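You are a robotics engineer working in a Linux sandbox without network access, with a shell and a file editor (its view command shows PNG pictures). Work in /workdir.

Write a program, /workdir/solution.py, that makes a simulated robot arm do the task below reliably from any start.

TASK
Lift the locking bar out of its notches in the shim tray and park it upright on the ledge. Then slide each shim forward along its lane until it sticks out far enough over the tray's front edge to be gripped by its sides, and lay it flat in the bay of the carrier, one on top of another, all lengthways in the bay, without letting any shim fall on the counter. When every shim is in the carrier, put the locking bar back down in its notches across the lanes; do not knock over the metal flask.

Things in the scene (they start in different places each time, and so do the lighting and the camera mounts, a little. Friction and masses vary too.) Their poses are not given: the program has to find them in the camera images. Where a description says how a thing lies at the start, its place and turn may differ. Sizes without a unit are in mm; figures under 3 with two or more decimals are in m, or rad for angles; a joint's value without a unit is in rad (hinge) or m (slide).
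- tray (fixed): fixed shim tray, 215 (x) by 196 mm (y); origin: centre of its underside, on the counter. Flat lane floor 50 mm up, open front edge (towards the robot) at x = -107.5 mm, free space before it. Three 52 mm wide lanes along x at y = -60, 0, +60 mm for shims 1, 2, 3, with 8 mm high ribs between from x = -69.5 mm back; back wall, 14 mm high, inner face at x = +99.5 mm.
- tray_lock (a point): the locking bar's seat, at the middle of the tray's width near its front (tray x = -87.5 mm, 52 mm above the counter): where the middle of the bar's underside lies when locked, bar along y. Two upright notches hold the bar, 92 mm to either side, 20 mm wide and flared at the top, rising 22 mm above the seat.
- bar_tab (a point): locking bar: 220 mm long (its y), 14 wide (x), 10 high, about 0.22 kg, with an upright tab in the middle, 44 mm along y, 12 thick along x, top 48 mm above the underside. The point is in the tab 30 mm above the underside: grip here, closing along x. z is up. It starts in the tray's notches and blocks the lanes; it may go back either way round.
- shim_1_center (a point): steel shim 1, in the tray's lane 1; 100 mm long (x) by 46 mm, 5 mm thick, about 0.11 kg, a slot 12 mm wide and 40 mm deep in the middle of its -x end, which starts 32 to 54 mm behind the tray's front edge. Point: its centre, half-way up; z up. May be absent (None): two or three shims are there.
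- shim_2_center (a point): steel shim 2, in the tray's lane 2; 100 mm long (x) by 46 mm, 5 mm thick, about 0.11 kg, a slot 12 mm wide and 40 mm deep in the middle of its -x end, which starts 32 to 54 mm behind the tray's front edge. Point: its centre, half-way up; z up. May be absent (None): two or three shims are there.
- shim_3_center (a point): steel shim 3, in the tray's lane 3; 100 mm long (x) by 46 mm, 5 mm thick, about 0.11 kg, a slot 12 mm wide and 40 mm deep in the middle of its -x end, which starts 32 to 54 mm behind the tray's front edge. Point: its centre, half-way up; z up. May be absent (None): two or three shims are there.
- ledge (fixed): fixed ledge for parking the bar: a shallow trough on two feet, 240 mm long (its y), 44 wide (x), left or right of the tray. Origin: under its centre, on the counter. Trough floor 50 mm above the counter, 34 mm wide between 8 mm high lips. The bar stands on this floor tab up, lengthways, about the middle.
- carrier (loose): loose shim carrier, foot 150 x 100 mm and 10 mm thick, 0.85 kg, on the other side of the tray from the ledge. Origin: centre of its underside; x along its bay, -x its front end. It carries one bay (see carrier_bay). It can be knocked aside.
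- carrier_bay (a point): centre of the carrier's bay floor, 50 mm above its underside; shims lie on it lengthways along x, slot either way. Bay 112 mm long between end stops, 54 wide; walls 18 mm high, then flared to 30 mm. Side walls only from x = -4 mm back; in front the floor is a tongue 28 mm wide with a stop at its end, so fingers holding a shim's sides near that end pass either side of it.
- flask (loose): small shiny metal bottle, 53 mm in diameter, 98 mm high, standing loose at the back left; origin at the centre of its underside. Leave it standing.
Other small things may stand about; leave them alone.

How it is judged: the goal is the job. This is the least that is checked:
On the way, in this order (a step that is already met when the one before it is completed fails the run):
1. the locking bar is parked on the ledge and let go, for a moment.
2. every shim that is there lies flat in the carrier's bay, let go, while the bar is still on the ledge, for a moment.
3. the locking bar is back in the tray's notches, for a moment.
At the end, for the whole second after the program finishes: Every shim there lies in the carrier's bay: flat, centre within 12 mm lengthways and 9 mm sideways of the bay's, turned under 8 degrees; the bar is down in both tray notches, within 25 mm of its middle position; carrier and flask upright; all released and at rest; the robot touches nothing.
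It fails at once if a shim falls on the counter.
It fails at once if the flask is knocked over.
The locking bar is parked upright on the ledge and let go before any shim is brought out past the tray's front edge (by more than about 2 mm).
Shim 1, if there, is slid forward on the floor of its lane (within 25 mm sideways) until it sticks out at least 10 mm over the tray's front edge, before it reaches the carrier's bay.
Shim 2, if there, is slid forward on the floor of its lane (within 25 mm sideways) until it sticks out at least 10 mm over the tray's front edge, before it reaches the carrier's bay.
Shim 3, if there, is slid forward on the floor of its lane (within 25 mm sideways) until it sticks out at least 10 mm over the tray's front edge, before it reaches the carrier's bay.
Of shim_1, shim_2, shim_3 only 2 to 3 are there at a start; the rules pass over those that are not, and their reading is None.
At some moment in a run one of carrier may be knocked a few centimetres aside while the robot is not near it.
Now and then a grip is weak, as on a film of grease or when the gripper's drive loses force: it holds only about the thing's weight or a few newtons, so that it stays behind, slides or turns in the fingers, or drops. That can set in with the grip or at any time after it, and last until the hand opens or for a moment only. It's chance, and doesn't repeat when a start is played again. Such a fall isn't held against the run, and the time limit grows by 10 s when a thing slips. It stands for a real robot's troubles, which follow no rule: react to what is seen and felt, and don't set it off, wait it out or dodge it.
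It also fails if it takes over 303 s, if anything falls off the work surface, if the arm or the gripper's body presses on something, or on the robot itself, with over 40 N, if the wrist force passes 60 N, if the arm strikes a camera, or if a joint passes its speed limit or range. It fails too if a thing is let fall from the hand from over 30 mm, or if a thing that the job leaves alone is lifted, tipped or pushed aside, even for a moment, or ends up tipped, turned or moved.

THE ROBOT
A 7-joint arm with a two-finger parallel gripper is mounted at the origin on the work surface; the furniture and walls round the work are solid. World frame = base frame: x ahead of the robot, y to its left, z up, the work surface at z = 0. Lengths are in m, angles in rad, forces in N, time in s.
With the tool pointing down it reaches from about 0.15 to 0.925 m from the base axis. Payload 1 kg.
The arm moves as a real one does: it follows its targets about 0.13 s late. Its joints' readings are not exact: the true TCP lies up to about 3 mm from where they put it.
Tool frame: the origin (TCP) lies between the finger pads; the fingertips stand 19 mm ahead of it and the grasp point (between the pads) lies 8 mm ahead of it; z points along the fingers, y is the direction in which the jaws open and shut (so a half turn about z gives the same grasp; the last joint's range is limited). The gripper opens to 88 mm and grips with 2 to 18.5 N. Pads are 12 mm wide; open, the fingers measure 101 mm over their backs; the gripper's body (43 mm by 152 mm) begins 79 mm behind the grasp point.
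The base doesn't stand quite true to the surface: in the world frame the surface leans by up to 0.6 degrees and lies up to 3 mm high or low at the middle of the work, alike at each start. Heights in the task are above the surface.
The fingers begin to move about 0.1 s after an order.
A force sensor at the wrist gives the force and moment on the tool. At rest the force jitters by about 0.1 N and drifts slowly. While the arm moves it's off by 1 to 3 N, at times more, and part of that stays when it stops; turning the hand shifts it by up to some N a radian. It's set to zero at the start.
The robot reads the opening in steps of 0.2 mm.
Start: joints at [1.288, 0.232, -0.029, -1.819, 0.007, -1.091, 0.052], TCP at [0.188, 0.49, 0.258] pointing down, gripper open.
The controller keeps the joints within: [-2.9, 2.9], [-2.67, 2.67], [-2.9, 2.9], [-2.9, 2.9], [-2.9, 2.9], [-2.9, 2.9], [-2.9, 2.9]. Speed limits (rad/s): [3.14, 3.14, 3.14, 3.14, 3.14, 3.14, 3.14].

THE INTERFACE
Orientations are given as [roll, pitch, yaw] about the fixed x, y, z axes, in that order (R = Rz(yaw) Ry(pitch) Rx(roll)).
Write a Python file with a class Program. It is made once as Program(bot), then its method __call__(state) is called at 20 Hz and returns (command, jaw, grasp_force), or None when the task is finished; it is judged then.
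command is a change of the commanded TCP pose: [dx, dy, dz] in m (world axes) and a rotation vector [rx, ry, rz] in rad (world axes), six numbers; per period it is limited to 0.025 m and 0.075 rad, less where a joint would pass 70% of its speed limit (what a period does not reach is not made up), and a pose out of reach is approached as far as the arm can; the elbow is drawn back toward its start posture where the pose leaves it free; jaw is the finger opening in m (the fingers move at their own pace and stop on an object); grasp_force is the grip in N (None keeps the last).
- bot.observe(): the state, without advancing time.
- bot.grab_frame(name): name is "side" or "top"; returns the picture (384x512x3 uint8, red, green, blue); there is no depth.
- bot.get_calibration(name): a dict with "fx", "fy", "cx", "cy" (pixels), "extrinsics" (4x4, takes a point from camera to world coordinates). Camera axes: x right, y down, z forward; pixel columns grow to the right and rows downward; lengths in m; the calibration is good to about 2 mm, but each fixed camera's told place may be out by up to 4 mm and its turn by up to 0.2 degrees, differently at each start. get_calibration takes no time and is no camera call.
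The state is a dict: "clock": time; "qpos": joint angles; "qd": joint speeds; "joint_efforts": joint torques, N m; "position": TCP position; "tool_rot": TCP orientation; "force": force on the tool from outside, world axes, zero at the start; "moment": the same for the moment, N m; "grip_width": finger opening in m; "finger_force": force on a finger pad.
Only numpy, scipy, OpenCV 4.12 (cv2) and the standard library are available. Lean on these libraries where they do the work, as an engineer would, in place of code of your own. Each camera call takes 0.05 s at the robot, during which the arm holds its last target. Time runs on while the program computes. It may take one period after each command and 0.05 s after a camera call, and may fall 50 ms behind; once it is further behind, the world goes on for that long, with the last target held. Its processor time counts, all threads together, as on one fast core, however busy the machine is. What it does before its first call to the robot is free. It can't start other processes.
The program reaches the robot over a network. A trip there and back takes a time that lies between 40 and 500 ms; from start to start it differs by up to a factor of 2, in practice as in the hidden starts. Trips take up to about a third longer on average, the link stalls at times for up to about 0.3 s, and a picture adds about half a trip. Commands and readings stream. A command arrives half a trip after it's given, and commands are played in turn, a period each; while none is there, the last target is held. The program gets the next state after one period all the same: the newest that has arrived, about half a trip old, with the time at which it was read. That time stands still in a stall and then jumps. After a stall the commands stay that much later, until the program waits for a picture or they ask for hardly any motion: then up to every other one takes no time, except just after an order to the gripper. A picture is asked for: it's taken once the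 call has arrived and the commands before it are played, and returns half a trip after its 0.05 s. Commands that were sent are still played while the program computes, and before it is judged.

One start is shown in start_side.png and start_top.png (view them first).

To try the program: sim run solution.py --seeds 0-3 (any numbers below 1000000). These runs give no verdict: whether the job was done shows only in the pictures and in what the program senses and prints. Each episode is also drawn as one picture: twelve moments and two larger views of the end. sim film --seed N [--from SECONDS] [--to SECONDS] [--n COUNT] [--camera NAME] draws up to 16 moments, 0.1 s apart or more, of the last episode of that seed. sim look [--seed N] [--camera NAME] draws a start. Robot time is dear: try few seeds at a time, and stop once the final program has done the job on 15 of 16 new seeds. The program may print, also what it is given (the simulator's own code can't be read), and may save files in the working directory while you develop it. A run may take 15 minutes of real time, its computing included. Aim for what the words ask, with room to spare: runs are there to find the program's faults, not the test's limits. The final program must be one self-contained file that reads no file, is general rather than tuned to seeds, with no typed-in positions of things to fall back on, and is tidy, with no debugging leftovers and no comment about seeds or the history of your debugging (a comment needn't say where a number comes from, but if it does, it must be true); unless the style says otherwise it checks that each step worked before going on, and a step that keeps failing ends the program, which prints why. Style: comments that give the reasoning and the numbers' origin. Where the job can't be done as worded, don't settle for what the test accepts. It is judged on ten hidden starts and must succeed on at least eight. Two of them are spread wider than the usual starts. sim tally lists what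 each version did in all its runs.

View /workdir/start_side.png

View /workdir/start_top.png

```bash
cd /workdir; ls -la; sim --help; sim run --help; sim look --help; sim film --help; nproc; python3 -V
```

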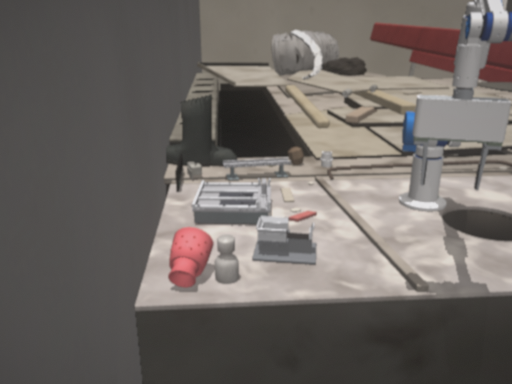

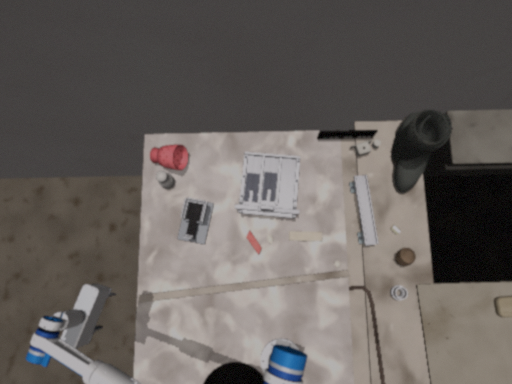

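```text
total 460
drwxr-xr-x  3 agent agent   4096 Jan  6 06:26 .
drwxr-xr-x 23 root  root    4096 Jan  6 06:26 ..
drwxr-xr-x  2 agent agent   4096 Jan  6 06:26 pics
-rw-r--r--  1 agent agent 199190 Jan  1  1970 start_side.png
-rw-r--r--  1 agent agent 254310 Jan  1  1970 start_top.png
usage: sim [-h] {run,look,film,tally} ...

positional arguments:
  {run,look,film,tally}

options:
  -h, --help            show this help message and exit
usage: sim run [-h] [--seeds SEEDS] [--film] program

positional arguments:
  program

options:
  -h, --help     show this help message and exit
  --seeds SEEDS
  --film
usage: sim look [-h] [--seed SEED] [--camera CAMERA]

options:
  -h, --help       show this help message and exit
  --seed SEED
  --camera CAMERA
usage: sim film [-h] [--seed SEED] [--from START] [--to STOP] [--n N]
                [--camera CAMERA]

options:
  -h, --help       show this help message and exit
  --seed SEED
  --from START
  --to STOP
  --n N
  --camera CAMERA
4
Python 3.13.15
```

```bash
cd /workdir; mkdir -p dev data; cat > dev/probe.py <<'E'
import numpy as np, pickle, os, time
class Program:
    def __init__(s,bot):
        s.bot=bot
    def __call__(s,st):
        b=s.bot
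        d={'st':st}
        for n in('top','side'):
            d[n]=[b.grab_frame(n) for i in range(2)]; d[n+'_cal']=b.get_calibration(n)
        print(st, b.observe()['clock'], d['top_cal'], d['side_cal'])
        k=len(os.listdir('/workdir/data'))
        pickle.dump(d,open('/workdir/data/p%d_%d.pkl'%(time.time()*1000,os.getpid()),'wb'))
        return None
E
time sim run dev/probe.py --seeds 0; ls data pics; sim look --seed 1; sim tally
```

```text
seed 0: ran (1.87 s)
  peaks (forces smoothed over 0.04 s; joint_speed as a share of its limit): {'wrist_N': 0.01, 'joint_speed': 0.0}
  printed:
    {'clock': 0.0, 'qpos': array([ 1.28849465,  0.23150421, -0.02861559, -1.82031369,  0.007591  ,
           -1.09069189,  0.05211165]), 'qd': array([-0.00155767, -0.00111177, -0.00136974,  0.00039166,  0.00085378,
            0.00172943,  0.00069636]), 'joint_efforts': array([-2.58247301e-02, -1.33380338e+01, -3.83015338e-01,  5.81795423e+00,
           -2.21452028e-01,  1.66766168e-02,  1.10837499e-02]), 'position': array([0.18757949, 0.48991825, 0.25712483]), 'tool_rot': array([-3.14147012e+00,  8.21970337e-04,  1.20501892e+00]), 'force': array([0., 0., 0.]), 'moment': array([-0.00159525, -0.00103186, -0.0023995 ]), 'finger_force': 0.0, 'grip_width': 0.08804000000000001} 0.5417 {'fx': 391.6015737007403, 'fy': 391.6015737007403, 'cx': 258.2589075324471, 'cy': 193.11126293733264, 'extrinsics': array([[ 0.00401165, -0.98357505,  0.18045507,  0.31818671],
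           [-0.99998271, -0.00316998,  0.0049523 ,  0.05831968],
           [-0.00429892, -0.18047182, -0.98357076,  1.36710595],
           [ 0.        ,  0.        ,  0.        ,  1.        ]])} {'fx': 460.95294448890394, 'fy': 460.95294448890394, 'cx': 250.59734189444484, 'cy': 183.84979570550453, 'extrinsics': array([[-0.9987226 ,  0.02897272, -0.04139749,  0.59312098],
           [ 0.04877459,  0.33876639, -0.93960543,  1.28875605],
           [-0.01319885, -0.94042433, -0.33974678,  0.5291722 ],
           [ 0.        ,  0.        ,  0.        ,  1.        ]])}
1 run
data:
p1799216811015_883.pkl

pics:
picture: /workdir/pics/look_1.png
version 1, dev/probe.py: 1 runs, on seeds 0; peak wrist force 0 N, highest fall 0 mm, largest shift of a thing to be left alone 0 mm
The program as it stands hasn't run.

real	0m9.613s
user	0m0.028s
sys	0m0.008s
```

```bash
cd /workdir; cat > dev/probe.py <<'E'
import numpy as np, pickle, os, time
class Program:
    def __init__(s,bot):
        s.bot=bot
    def __call__(s,st):
        b=s.bot
        d={'st':st}
        for n in('top','side'):
            d[n]=[b.grab_frame(n) for i in range(2)]; d[n+'_cal']=b.get_calibration(n)
        f='/workdir/data/p%d_%d.pkl'%(time.time()*1000,os.getpid())
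        print(f, b.observe()['clock'])
        pickle.dump(d,open(f,'wb'))
        return None
E
mv data/p*.pkl data/s0.pkl; sim run dev/probe.py --seeds 1-15 > dev/probe.log; python3 - <<'E'
import re,os
t=open('/workdir/dev/probe.log').read()
for s,f in re.findall(r'seed (\d+):.*?(/workdir/data/p\S+)',t,re.S): os.rename(f,f'/workdir/data/s{s}.pkl')
E
grep -v peaks dev/probe.log | head -60; ls data; python3 -c "import matplotlib, PIL"
```

View /workdir/pics/look_1.png

```text
seed 1: ran (2.09 s)
  printed:
    /workdir/data/p1799216832509_929.pkl 0.7417
seed 2: ran (1.86 s)
  printed:
    /workdir/data/p1799216834129_928.pkl 0.5333
seed 3: ran (1.87 s)
  printed:
    /workdir/data/p1799216833511_931.pkl 0.5417
seed 4: ran (2.0 s)
  printed:
    /workdir/data/p1799216835204_932.pkl 0.6583
seed 5: ran (1.87 s)
  printed:
    /workdir/data/p1799216838939_961.pkl 0.5417
seed 6: ran (1.9 s)
  printed:
    /workdir/data/p1799216840207_964.pkl 0.5667
seed 7: ran (1.94 s)
  printed:
    /workdir/data/p1799216842939_967.pkl 0.6083
seed 8: ran (2.02 s)
  printed:
    /workdir/data/p1799216842859_975.pkl 0.675
seed 9: ran (1.83 s)
  printed:
    /workdir/data/p1799216846316_993.pkl 0.5083
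seed 10: ran (2.09 s)
  printed:
    /workdir/data/p1799216846459_996.pkl 0.7417
seed 11: ran (2.13 s)
  printed:
    /workdir/data/p1799216849806_1009.pkl 0.775
seed 12: ran (1.96 s)
  printed:
    /workdir/data/p1799216849394_1012.pkl 0.625
seed 13: ran (1.85 s)
  printed:
    /workdir/data/p1799216852372_1025.pkl 0.525
seed 14: ran (1.91 s)
  printed:
    /workdir/data/p1799216852099_1028.pkl 0.575
seed 15: ran (1.94 s)
  printed:
    /workdir/data/p1799216854984_1041.pkl 0.6083
15 run
s0.pkl
s1.pkl
s10.pkl
s11.pkl
s12.pkl
s13.pkl
s14.pkl
s15.pkl
s2.pkl
s3.pkl
s4.pkl
s5.pkl
s6.pkl
s7.pkl
s8.pkl
s9.pkl
Traceback (most recent call last):
  File "<string>", line 1, in <module>
    import matplotlib, PIL
ModuleNotFoundError: No module named 'matplotlib'
```

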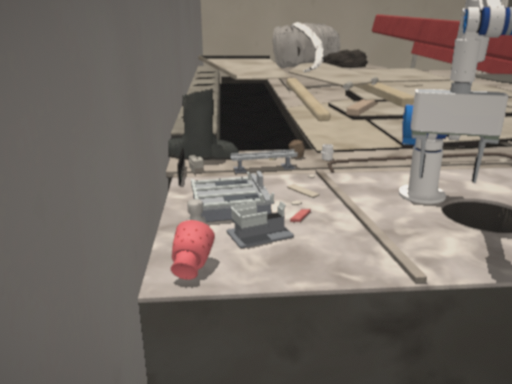

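```bash
cd /workdir; cat > dev/m.py <<'E'
import pickle,cv2,numpy as np
D=[pickle.load(open(f'data/s{i}.pkl','rb')) for i in range(16)]
def mont(ims,n): return np.vstack([np.hstack(ims[i:i+n]) for i in range(0,len(ims),n)])
up=lambda im,k:cv2.resize(im,None,fx=k,fy=k,interpolation=cv2.INTER_CUBIC)[...,::-1]
cv2.imwrite('pics/a.png',mont([up(d['top'][0][120:290,130:410],1.75) for d in D],4))
cv2.imwrite('pics/b.png',mont([up(d['side'][0][130:300,140:380],2) for d in D],4))
cv2.imwrite('pics/c.png',up(D[0]['top'][0][130:270,140:400],7))
cv2.imwrite('pics/d.png',up(D[0]['side'][0][140:290,160:350],8))
print(np.std(D[0]['top'][0].astype(float)-D[0]['top'][1]))
for d in D: print(d['top_cal']['fx'],d['top_cal']['extrinsics'][:3,3],d['side_cal']['fx'],d['side_cal']['extrinsics'][:3,3])
E
python3 dev/m.py
```

View /workdir/pics/a.png

View /workdir/pics/b.png

View /workdir/pics/c.png

View /workdir/pics/d.png

```text
1.9886055816671395
391.6015737007403 [0.31818671 0.05831968 1.36710595] 460.95294448890394 [0.59312098 1.28875605 0.5291722 ]
391.6015737007403 [0.3204346  0.04689402 1.36413119] 460.95294448890394 [0.61066225 1.29379976 0.55215787]
391.6015737007403 [0.30497035 0.04014542 1.39073046] 460.95294448890394 [0.61518462 1.28755088 0.5468458 ]
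391.6015737007403 [0.32045038 0.03962645 1.3860557 ] 460.95294448890394 [0.59278864 1.28422591 0.54318479]
391.6015737007403 [0.32221291 0.04540831 1.36159179] 460.95294448890394 [0.59977213 1.29575526 0.55268442]
391.6015737007403 [0.29602262 0.04575563 1.39103223] 460.95294448890394 [0.62270859 1.28390535 0.53685313]
391.6015737007403 [0.30468667 0.02653679 1.39036383] 460.95294448890394 [0.59680409 1.28166525 0.55176662]
391.6015737007403 [0.32225497 0.05690216 1.36040115] 460.95294448890394 [0.59540572 1.26867386 0.52207144]
391.6015737007403 [0.294932   0.05323153 1.38097635] 460.95294448890394 [0.62218569 1.29785767 0.54481034]
391.6015737007403 [0.29235521 0.03987685 1.38696837] 460.95294448890394 [0.61227269 1.26832838 0.53660778]
391.6015737007403 [0.30848476 0.04320466 1.39407225] 460.95294448890394 [0.60789222 1.30729499 0.52781125]
391.6015737007403 [0.29801214 0.04452029 1.36124145] 460.95294448890394 [0.59767742 1.28623688 0.53201933]
391.6015737007403 [0.30166785 0.03774927 1.39346969] 460.95294448890394 [0.61673228 1.27589367 0.547288  ]
391.6015737007403 [0.31979629 0.03116783 1.36895203] 460.95294448890394 [0.62021833 1.27095789 0.53155961]
391.6015737007403 [0.29604274 0.0399658  1.36104796] 460.95294448890394 [0.62624246 1.30281331 0.53323787]
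391.6015737007403 [0.29841346 0.03062992 1.35972087] 460.95294448890394 [0.6258073  1.27072757 0.54626099]
```

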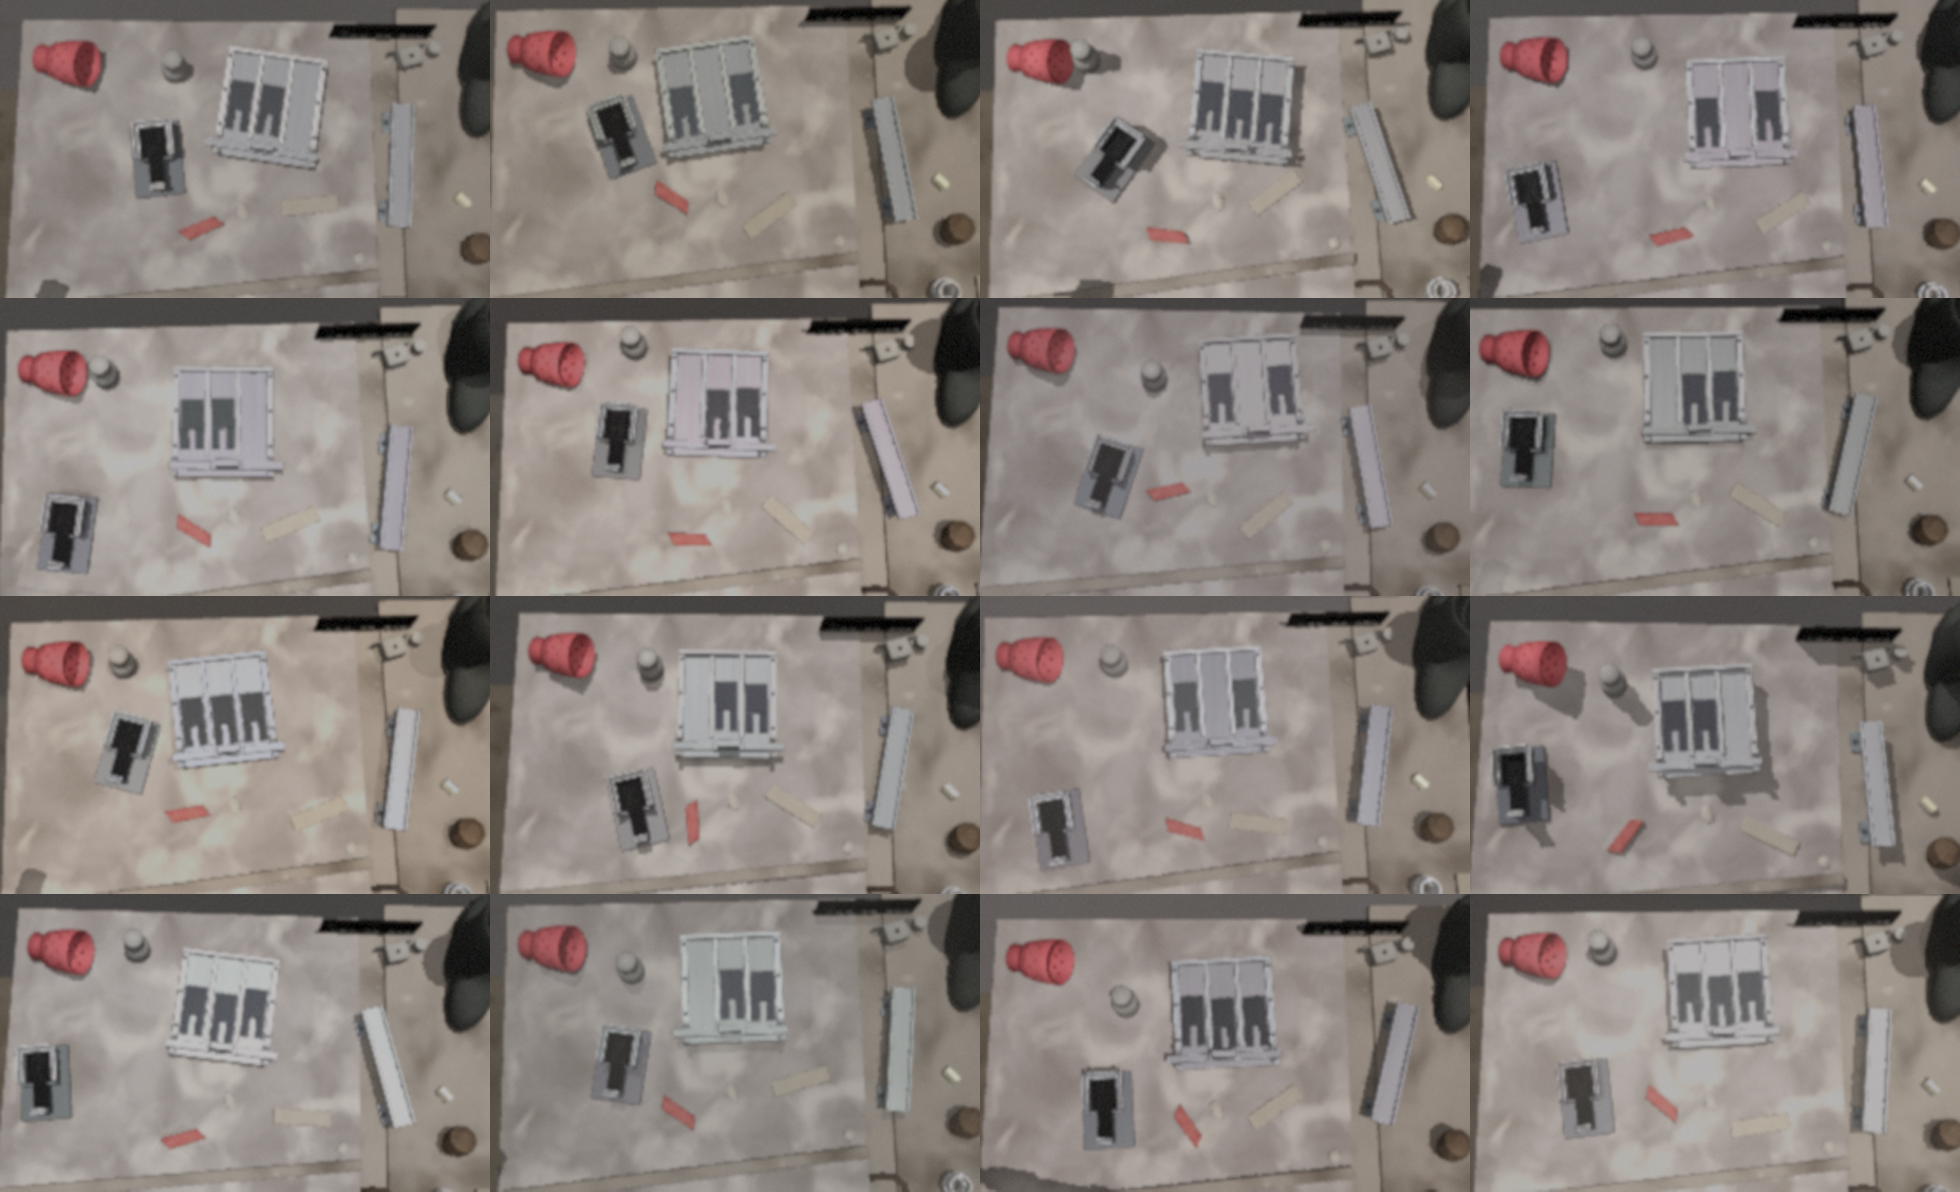

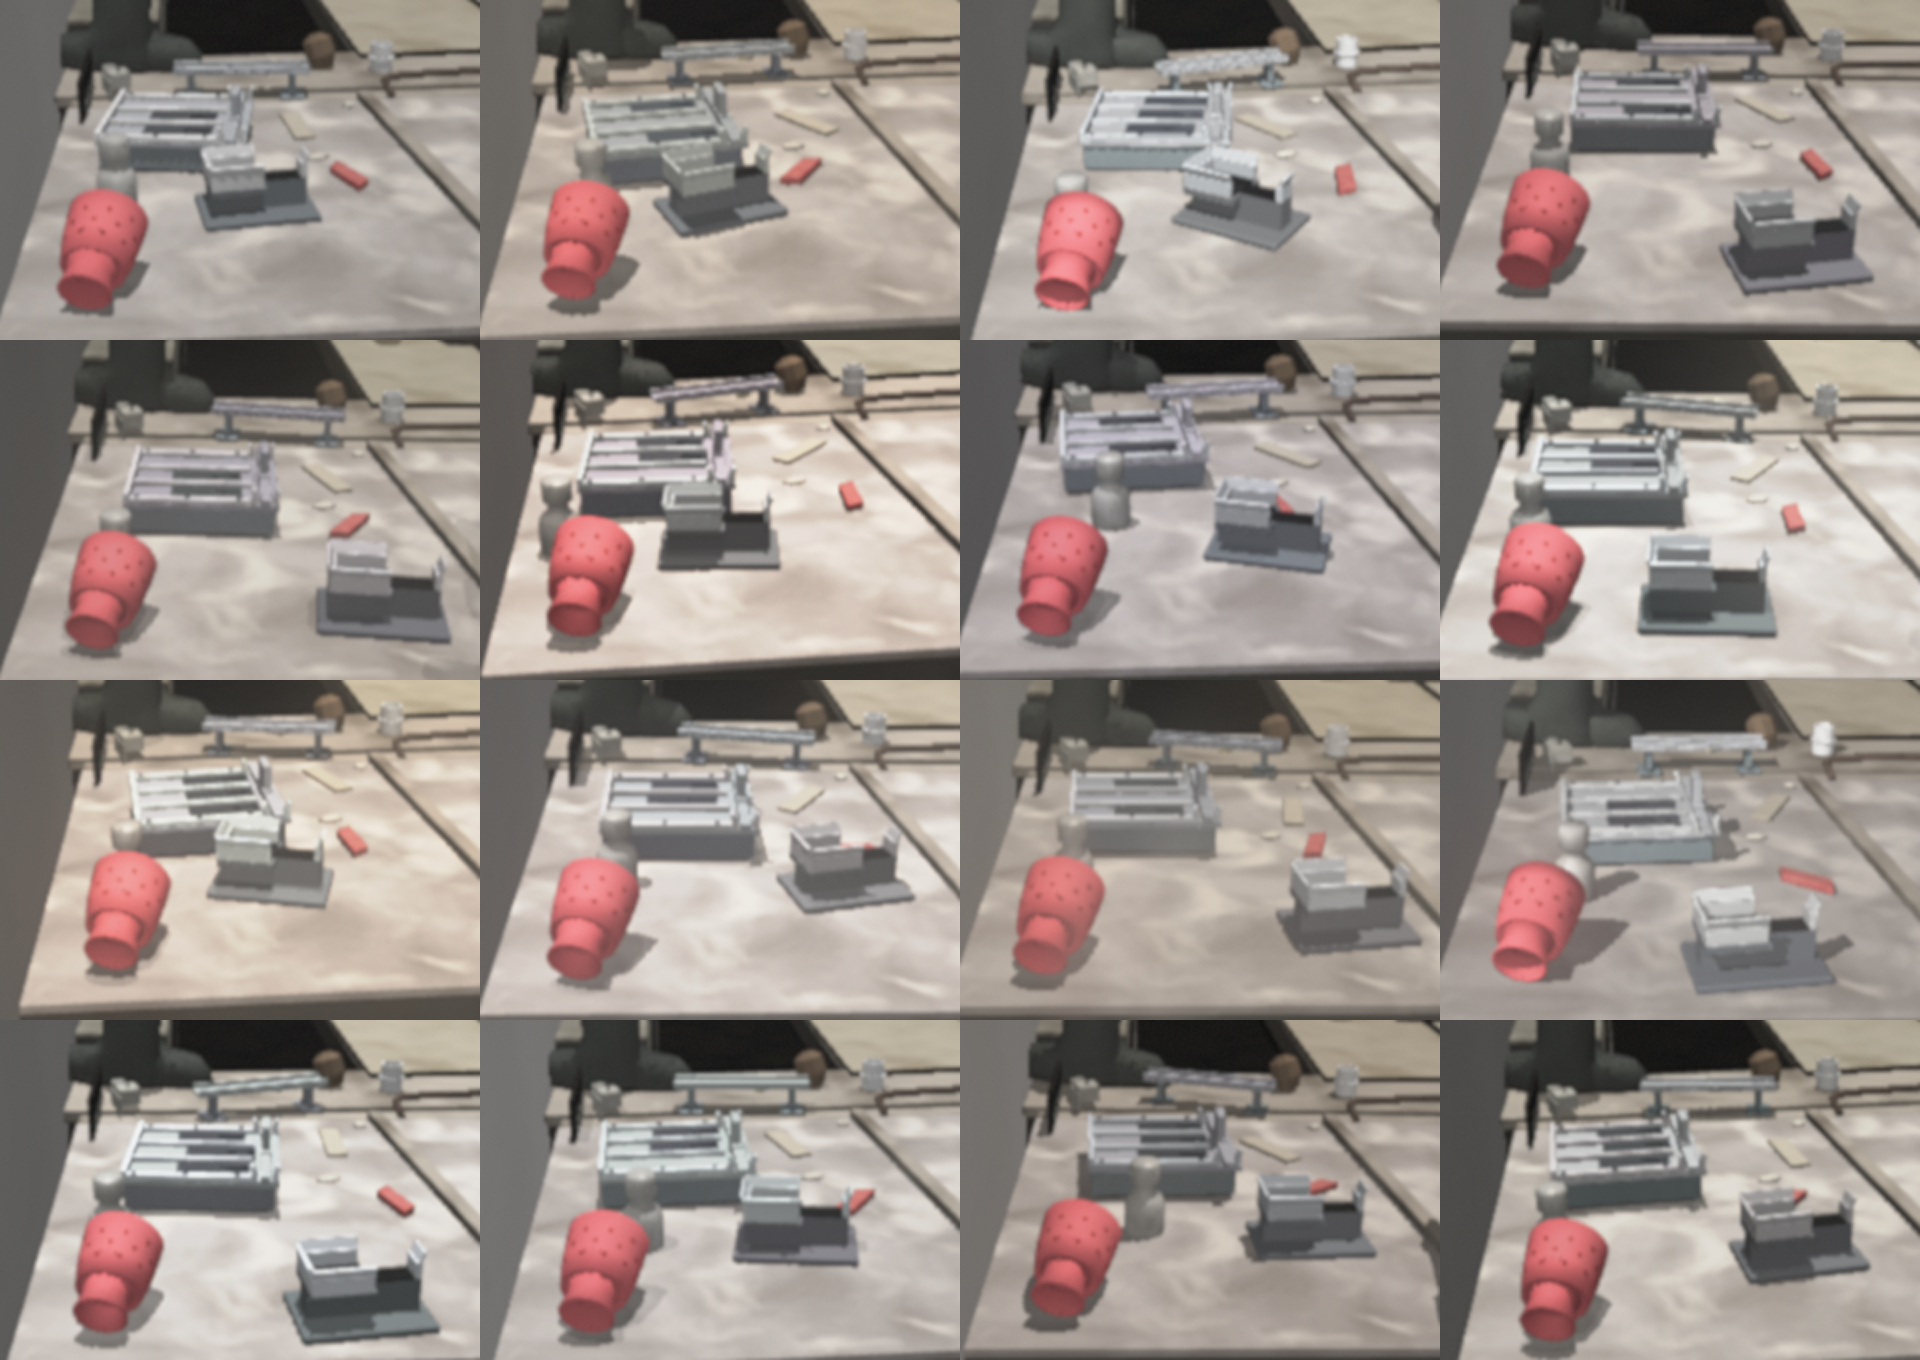

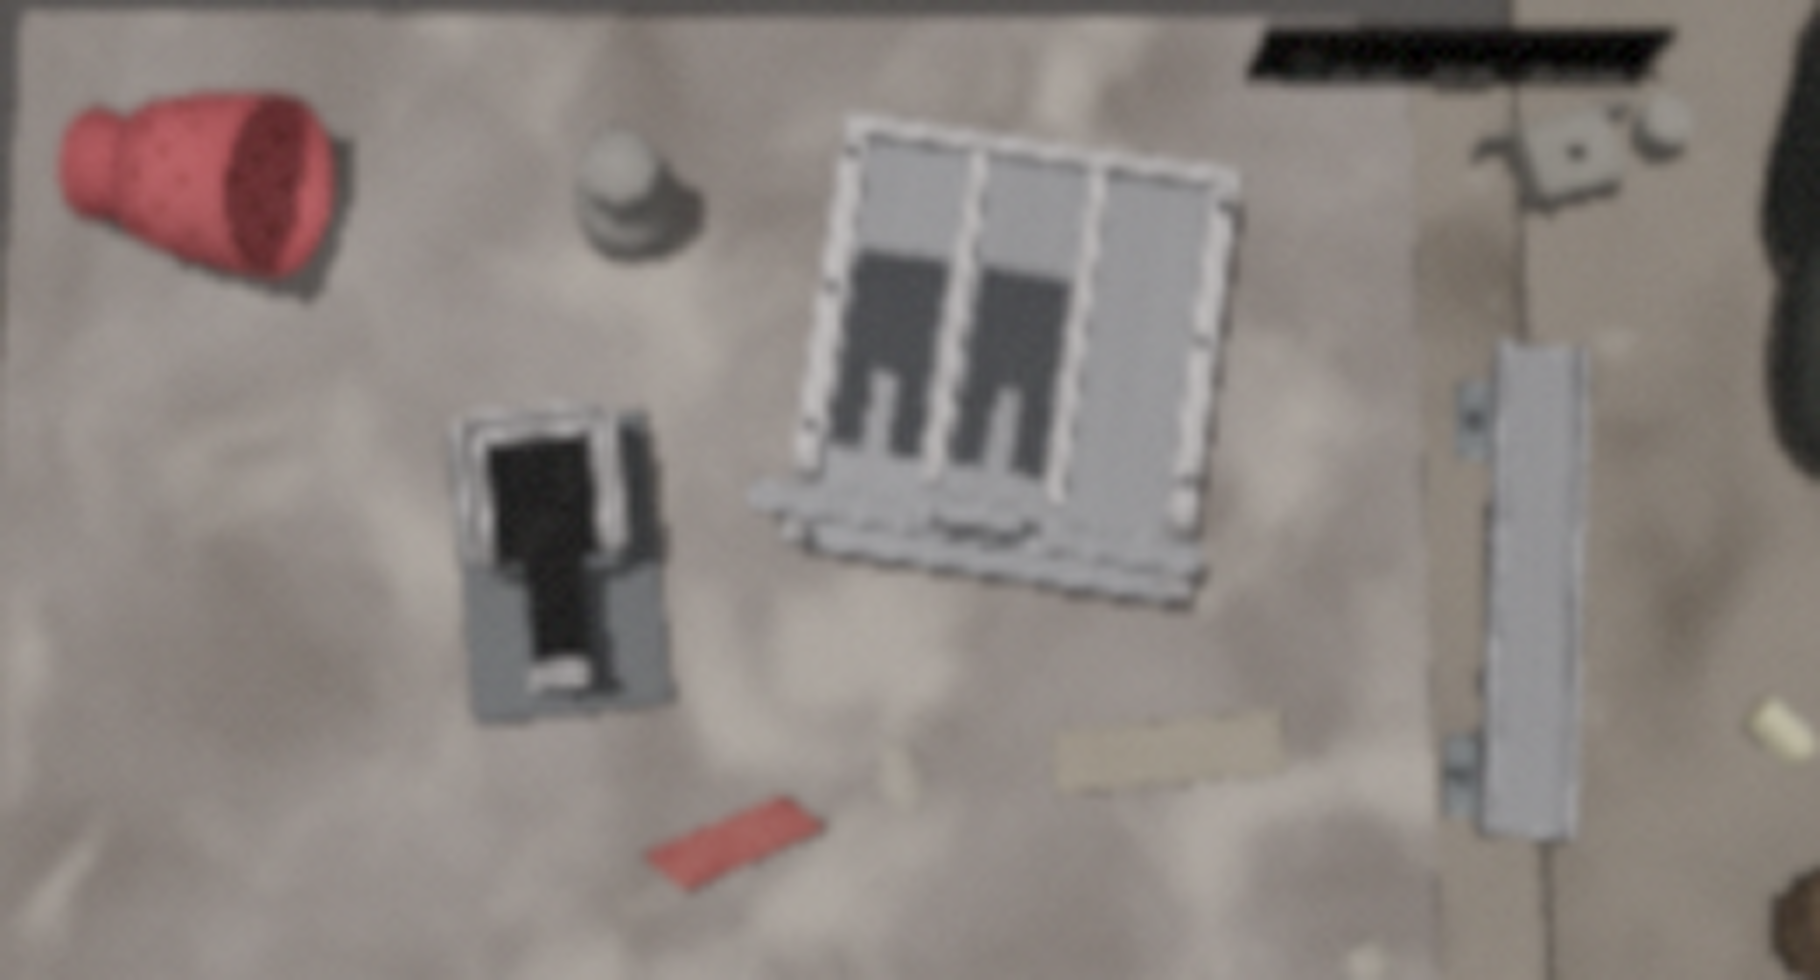

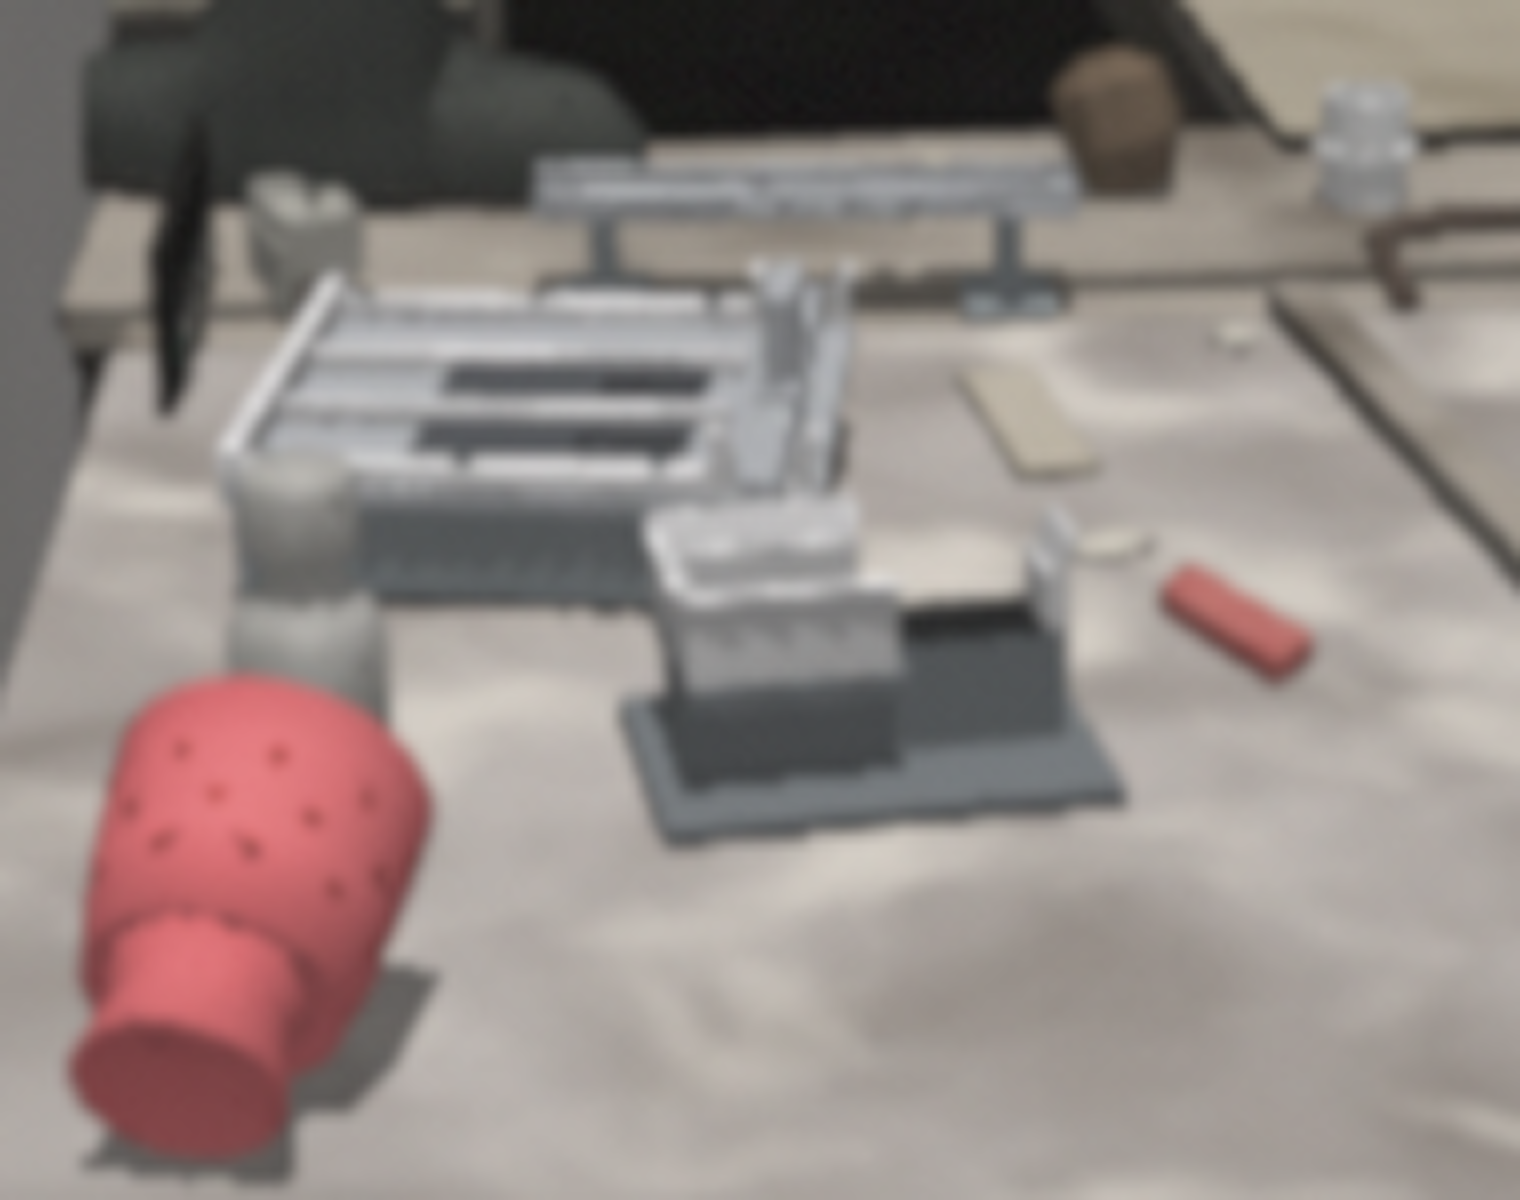

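```bash
cd /workdir; cat > dev/vis.py <<'E'
import numpy as np, cv2
from scipy.spatial.transform import Rotation
cv2.setNumThreads(1)
MM=1e-3
def rotz(a):
    c,s=np.cos(a),np.sin(a); return np.array([[c,-s,0],[s,c,0],[0,0,1.]])
class Camera:
    def __init__(s,cal):
        E=np.array(cal['extrinsics'],float); s.R=E[:3,:3]; s.t=E[:3,3].copy()
        s.f=np.array([cal['fx'],cal['fy']]); s.c=np.array([cal['cx'],cal['cy']])
    def project(s,P):
        q=(P-s.t)@s.R
        return q[...,:2]/q[...,2:]*s.f+s.c
FACES=np.array([[4,5,6,7],[3,2,1,0],[0,1,5,4],[1,2,6,5],[2,3,7,6],[3,0,4,7]])
def box(mat,x,y,z,top=None,topmat=None):
    xt,yt=top or (x,y)
    ring=lambda x,y,z:[(x[0],y[0],z),(x[1],y[0],z),(x[1],y[1],z),(x[0],y[1],z)]
    return np.array(ring(x,y,z[0])+ring(xt,yt,z[1]))*MM,mat,topmat or mat
class Model:
    def __init__(s,parts):
        s.v=np.array([p[0] for p in parts]); s.quads=s.v[:,FACES]
        n=np.cross(s.quads[:,:,2]-s.quads[:,:,0],s.quads[:,:,3]-s.quads[:,:,1]); s.n=n/np.linalg.norm(n,axis=-1,keepdims=True)
        keys={}
        s.label=np.array([[keys.setdefault((p[2] if j==0 else p[1],)+tuple(np.round(s.n[i,j]*4).astype(int)),len(keys)+1) for j in range(6)] for i,p in enumerate(parts)])
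        s.keys=keys; s.count=len(keys)+1
    def draw(s,cam,pose,roi,S=4):
        R=rotz(pose[3]); eye=(cam.t-pose[:3])@R
        uv=(cam.project(s.quads@R.T+pose[:3])-roi[:2]+.5)*S-.5
        pts=np.round(uv*16).astype(np.int32)
        vis=np.einsum('ijk,ijk->ij',eye-s.quads[:,:,0],s.n)>0
        order=np.lexsort((-np.linalg.norm(s.v.mean(1)-eye,axis=1),np.round(s.v[:,0,2],4)))
        im=np.zeros((roi[3]*S,roi[2]*S),np.uint8)
        for i in order:
            for j in np.flatnonzero(vis[i]): cv2.fillConvexPoly(im,pts[i,j],int(s.label[i,j]),8,4)
        return im
BLUR=0.75
def shrink(im,roi): return cv2.GaussianBlur(cv2.resize(im,(int(roi[2]),int(roi[3])),interpolation=cv2.INTER_AREA),(0,0),BLUR)
class Comp:
    def __init__(s,model,cam,img,pose):
        s.model,s.cam=model,cam
        uv=cam.project(model.v.reshape(-1,3)@rotz(pose[3]).T+pose[:3])
        lo=np.clip(np.floor(uv.min(0))-7,0,[500,372]).astype(int); hi=np.clip(np.ceil(uv.max(0))+8,lo+8,[512,384]).astype(int)
        s.roi=np.r_[lo,hi-lo]; s.img=img[lo[1]:hi[1],lo[0]:hi[0]].astype(np.float32)
        lab=model.draw(cam,pose,s.roi)
        ids=np.flatnonzero(np.bincount(lab.ravel(),minlength=model.count)[1:])+1
        cov=np.stack([shrink((lab==k).astype(np.float32),s.roi) for k in ids],-1)
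        tot=cov.sum(-1); out=(tot<0.02).astype(np.float32)
        s.bg=(cv2.GaussianBlur(s.img*out[...,None],(0,0),1.5)+1e-4*s.img.mean((0,1)))/(cv2.GaussianBlur(out,(0,0),1.5)[...,None]+1e-4)
        s.mask=tot>0.02
        A=cov[s.mask]; b=(s.img-(1-tot[...,None])*s.bg)[s.mask]; w=np.ones(len(A),np.float32)
        m=s.img[s.mask].mean(0)
        for _ in range(3):
            Aw=A*w[:,None]
            col=np.linalg.solve(Aw.T@A+0.03*np.eye(len(ids)),Aw.T@b+0.03*m)
            e=np.sqrt(((A@col-b)**2).mean(1)); w=1/(1+(e/10)**2)
        s.w=w; s.e=e
        s.lut=np.zeros((256,1,4),np.float32); s.lut[ids,0,:3]=col; s.lut[:,0,3]=1; s.lut[0,0,3]=0
        s.lut[np.setdiff1d(np.arange(1,256),ids),0,:3]=m
    def full(s,pose,model=None):
        lab=(model or s.model).draw(s.cam,pose,s.roi)
        im=shrink(cv2.LUT(cv2.merge([lab]*4),s.lut),s.roi)
        return im[...,:3]+(1-im[...,3:])*s.bg
    def res(s,pose,model=None):
        return ((s.full(pose,model)-s.img)[s.mask]*np.sqrt(s.w)[:,None]).ravel()
def fit(model,views,pose,free=(0,1,3),iters=8):
    pose=np.array(pose,float); h=np.array([1e-3,1e-3,1e-3,0.015])
    for it in range(iters):
        C=[Comp(model,c,i,pose) for c,i in views]
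        r=lambda p:np.concatenate([c.res(p) for c in C])
        J=np.stack([(r(pose+np.eye(4)[k]*h)-r(pose-np.eye(4)[k]*h))/2 for k in free],1)
        d=np.clip(-np.linalg.lstsq(J.T@J,J.T@r(pose),rcond=None)[0]*1.3,-3,3)
        pose[list(free)]+=d*h[list(free)]
        if np.abs(d).max()<.08:break
    return pose,C
def shim_parts(x,y,z,mat='shim'):
    return [box(mat,(x-10,x+50),(y-23,y+23),(z,z+5)),box(mat,(x-50,x-10),(y-23,y-6),(z,z+5)),box(mat,(x-50,x-10),(y+6,y+23),(z,z+5))]
def tray_parts(g=dict(sh=8,pw=5,py=6,fl=3)):
    P=[box('base',(-107.5,107.5),(-98,98),(0,50),topmat='floor'),box('wall',(99.5,107.5),(-98,98),(50,64))]
    for s in(-1,1):
        P+=[box('wall',(-69.5,99.5),(30*s-4,30*s+4),(50,58)),box('wall',(-69.5,99.5),(92*s-6,92*s+6),(50,50+g['sh']))]
        for t in(-1,1):
            c=-87.5+t*(10+g['pw']/2)
            P+=[box('post',(c-g['pw']/2,c+g['pw']/2),(92*s-g['py'],92*s+g['py']),(50,74))]
    return P
def bar_parts(x=0,z=0): return [box('bar',(x-7,x+7),(-110,110),(z,z+10)),box('bar',(x-6,x+6),(-22,22),(z+10,z+48))]
CG=dict(t=4,fl=6,sw=14,bw=31,bx=60)
def carrier_parts(g=CG):
    t,f=g['t'],g['fl']; sw=g['sw']
    P=[box('foot',(-75,75),(-50,50),(0,10)),box('body',(-4,g['bx']),(-g['bw'],g['bw']),(10,50),topmat='bay'),box('body',(-g['bx'],-4),(-14,14),(10,50),topmat='bay')]
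    for s in(-1,1):
        y=tuple(sorted((27*s,(27+t)*s))); yt=(y[0]+f*s,y[1]+f*s)
        P+=[box('wall',(-4,56+t),y,(50,68)),box('wall',(-4,56+t),y,(68,80),top=((-4,56+t),yt))]
        x=tuple(sorted((56*s,(56+t)*s))); xt=(x[0]+f*s,x[1]+f*s); w=(-27-t,27+t) if s>0 else (-sw,sw)
        P+=[box('wall',x,w,(50,68)),box('wall',x,w,(68,80),top=(xt,w))]
    return P
LG=dict(fy=80,fw=15,fx=25,fh=6,th=6,lw=5,lx=10)
def ledge_parts(g=LG):
    P=[box('trough',(-22,22),(-120,120),(50-g['th'],50))]
    for s in(-1,1):
        P+=[box('lip',(19.5*s-2.5,19.5*s+2.5),(-120,120),(50,58)),box('foot',(-g['fx'],g['fx']),(g['fy']*s-g['fw'],g['fy']*s+g['fw']),(0,g['fh'])),box('foot',(-g['lx'],g['lx']),(g['fy']*s-g['lw'],g['fy']*s+g['lw']),(g['fh'],50-g['th']))]
    return P
CELL=0.004; X0,Y0,NX,NY=0.15,-0.65,190,325
def plan(cam,img,z,cell=CELL):
    k=CELL/cell
    X,Y=np.meshgrid(X0+cell*np.arange(int(NX*k)),Y0+cell*np.arange(int(NY*k)))
    uv=cam.project(np.dstack([X,Y,np.full_like(X,z)])).astype(np.float32)
    return cv2.remap(img.astype(np.float32),uv,None,cv2.INTER_LINEAR,borderMode=cv2.BORDER_REPLICATE)
def stencil(rects,yaw,half,bg):
    n=int(half*MM/CELL); S=4
    im=np.full(((2*n+1)*S,)*2,bg,np.float32); R=rotz(yaw)[:2,:2]
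    for x0,x1,y0,y1,v in rects:
        p=np.array([(x0,y0),(x1,y0),(x1,y1),(x0,y1)])*MM@R.T/CELL
        cv2.fillConvexPoly(im,np.round(((p+n+.5)*S-.5)*16).astype(np.int32),v,8,4)
    return cv2.GaussianBlur(cv2.resize(im,None,fx=1/S,fy=1/S,interpolation=cv2.INTER_AREA),(0,0),.7)
def search(field,rects,yaws,half,n=1):
    out=[]
    for a in yaws:
        T=stencil(rects,a,half,0); M=(stencil([r[:4]+(1,) for r in rects],a,half,0)>.5).astype(np.float32)
        T=(T-T[M>0].mean())*M; k=M.sum()
        f=lambda im,K:cv2.filter2D(im,-1,K)
        var=f(field*field,M)-f(field,M)**2/k
        sc=f(field,T)/np.sqrt((np.maximum(var,0)+k*9)*(T*T).sum())
        _,v,_,(i,j)=cv2.minMaxLoc(sc); out.append((v,X0+i*CELL,Y0+j*CELL,a))
    return sorted(out,reverse=True)
E
cat > dev/t1.py <<'E'
import sys,pickle,time; sys.path.insert(0,'dev')
from vis import *
res={}
for i in range(16):
    d=pickle.load(open(f'data/s{i}.pkl','rb')); top=Camera(d['top_cal']); im=d['top'][0]
    t=time.time()
    P=plan(top,im,0.053); g=P.mean(2); g-=g.mean()
    best=[]
    for combo in[(0,1,2),(0,1),(0,2),(1,2)]:
        r=[(-107,107,-98,98,150),(99,107,-98,98,180)]+[(-69,100,y-w,y+w,180) for y,w in((-92,6),(-30,4),(30,4),(92,6))]
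        for k in combo: r+=[(-64,36,60*k-83,60*k-37,70),(-64,-24,60*k-66,60*k-54,150)]
        best.append(search(g,r,np.radians(np.arange(-30,31,5)),150)[0]+(combo,))
    tr=max(best)
    ca=search(g,[(-75,75,-50,50,100),(-4,64,-36,36,160),(-4,56,-26,26,20),(-56,0,-14,14,20),(-66,-56,-14,14,160)],np.radians(np.arange(-180,180,8)),95)
    ch=(P[...,2]-P[...,0]); 
    le=search(ch-ch.mean(),[(-38,38,-136,136,0),(-22,22,-120,120,1)],np.radians(np.arange(0,180,4)),145)
    print(i,np.round(tr[:4],3),tr[4],np.round(ca[0],3),np.round(le[0],3),round(time.time()-t,2))
    res[i]=(tr,ca[0],le[0])
pickle.dump(res,open('dev/coarse.pkl','wb'))
E
python3 dev/t1.py
```

```text
0 [ 0.901  0.61  -0.026 -0.175] (1, 2) [0.798 0.506 0.202 0.209] [ 0.795  0.49  -0.274  1.466] 6.74
1 [0.846 0.586 0.05  0.175] (0, 2) [0.818 0.526 0.234 0.349] [ 0.74   0.462 -0.298  1.676] 6.67
2 [ 0.848  0.582 -0.018 -0.087] (0, 1, 2) [ 0.748  0.494  0.238 -0.489] [ 0.707  0.466 -0.29   1.815] 6.52
3 [ 0.882  0.574 -0.03   0.   ] (0, 2) [0.788 0.406 0.374 0.349] [ 0.75   0.462 -0.286  1.606] 6.71
4 [0.92  0.586 0.046 0.   ] (1, 2) [ 0.784  0.37   0.358 -0.07 ] [ 0.818  0.438 -0.278  1.396] 6.86
5 [ 0.892  0.59  -0.018  0.   ] (1, 2) [ 0.791  0.534  0.246 -0.07 ] [ 0.757  0.482 -0.294  1.815] 6.85
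6 [ 0.811  0.622 -0.046  0.087] (0, 2) [ 0.76   0.438  0.238 -0.209] [ 0.744  0.466 -0.282  1.745] 6.62
7 [ 0.907  0.61  -0.03   0.   ] (1, 2) [0.754 0.502 0.362 0.07 ] [ 0.747  0.482 -0.27   1.257] 6.91
8 [0.909 0.578 0.046 0.087] (0, 1, 2) [ 0.805  0.51   0.242 -0.209] [ 0.862  0.458 -0.298  1.396] 6.5
9 [ 0.875  0.602 -0.014  0.   ] (1, 2) [0.797 0.386 0.222 0.349] [ 0.809  0.466 -0.278  1.396] 6.54
10 [0.911 0.598 0.006 0.   ] (0, 2) [0.868 0.35  0.326 0.209] [ 0.855  0.454 -0.298  1.396] 6.67
11 [0.861 0.578 0.038 0.087] (1, 2) [0.72  0.61  0.194 0.628] [ 0.712  0.454 -0.294  1.676] 6.61
12 [ 0.85   0.578  0.046 -0.087] (0, 1, 2) [0.805 0.426 0.406 0.209] [ 0.741  0.47  -0.278  1.815] 6.61
13 [0.907 0.598 0.022 0.   ] (0, 1) [ 0.842  0.458  0.25  -0.07 ] [ 0.79   0.474 -0.294  1.466] 6.7
14 [0.916 0.578 0.018 0.   ] (0, 1, 2) [0.85  0.394 0.246 0.07 ] [ 0.797  0.482 -0.306  1.326] 6.63
15 [0.86  0.606 0.01  0.   ] (0, 1, 2) [0.798 0.406 0.278 0.209] [ 0.772  0.454 -0.286  1.466] 6.64
```

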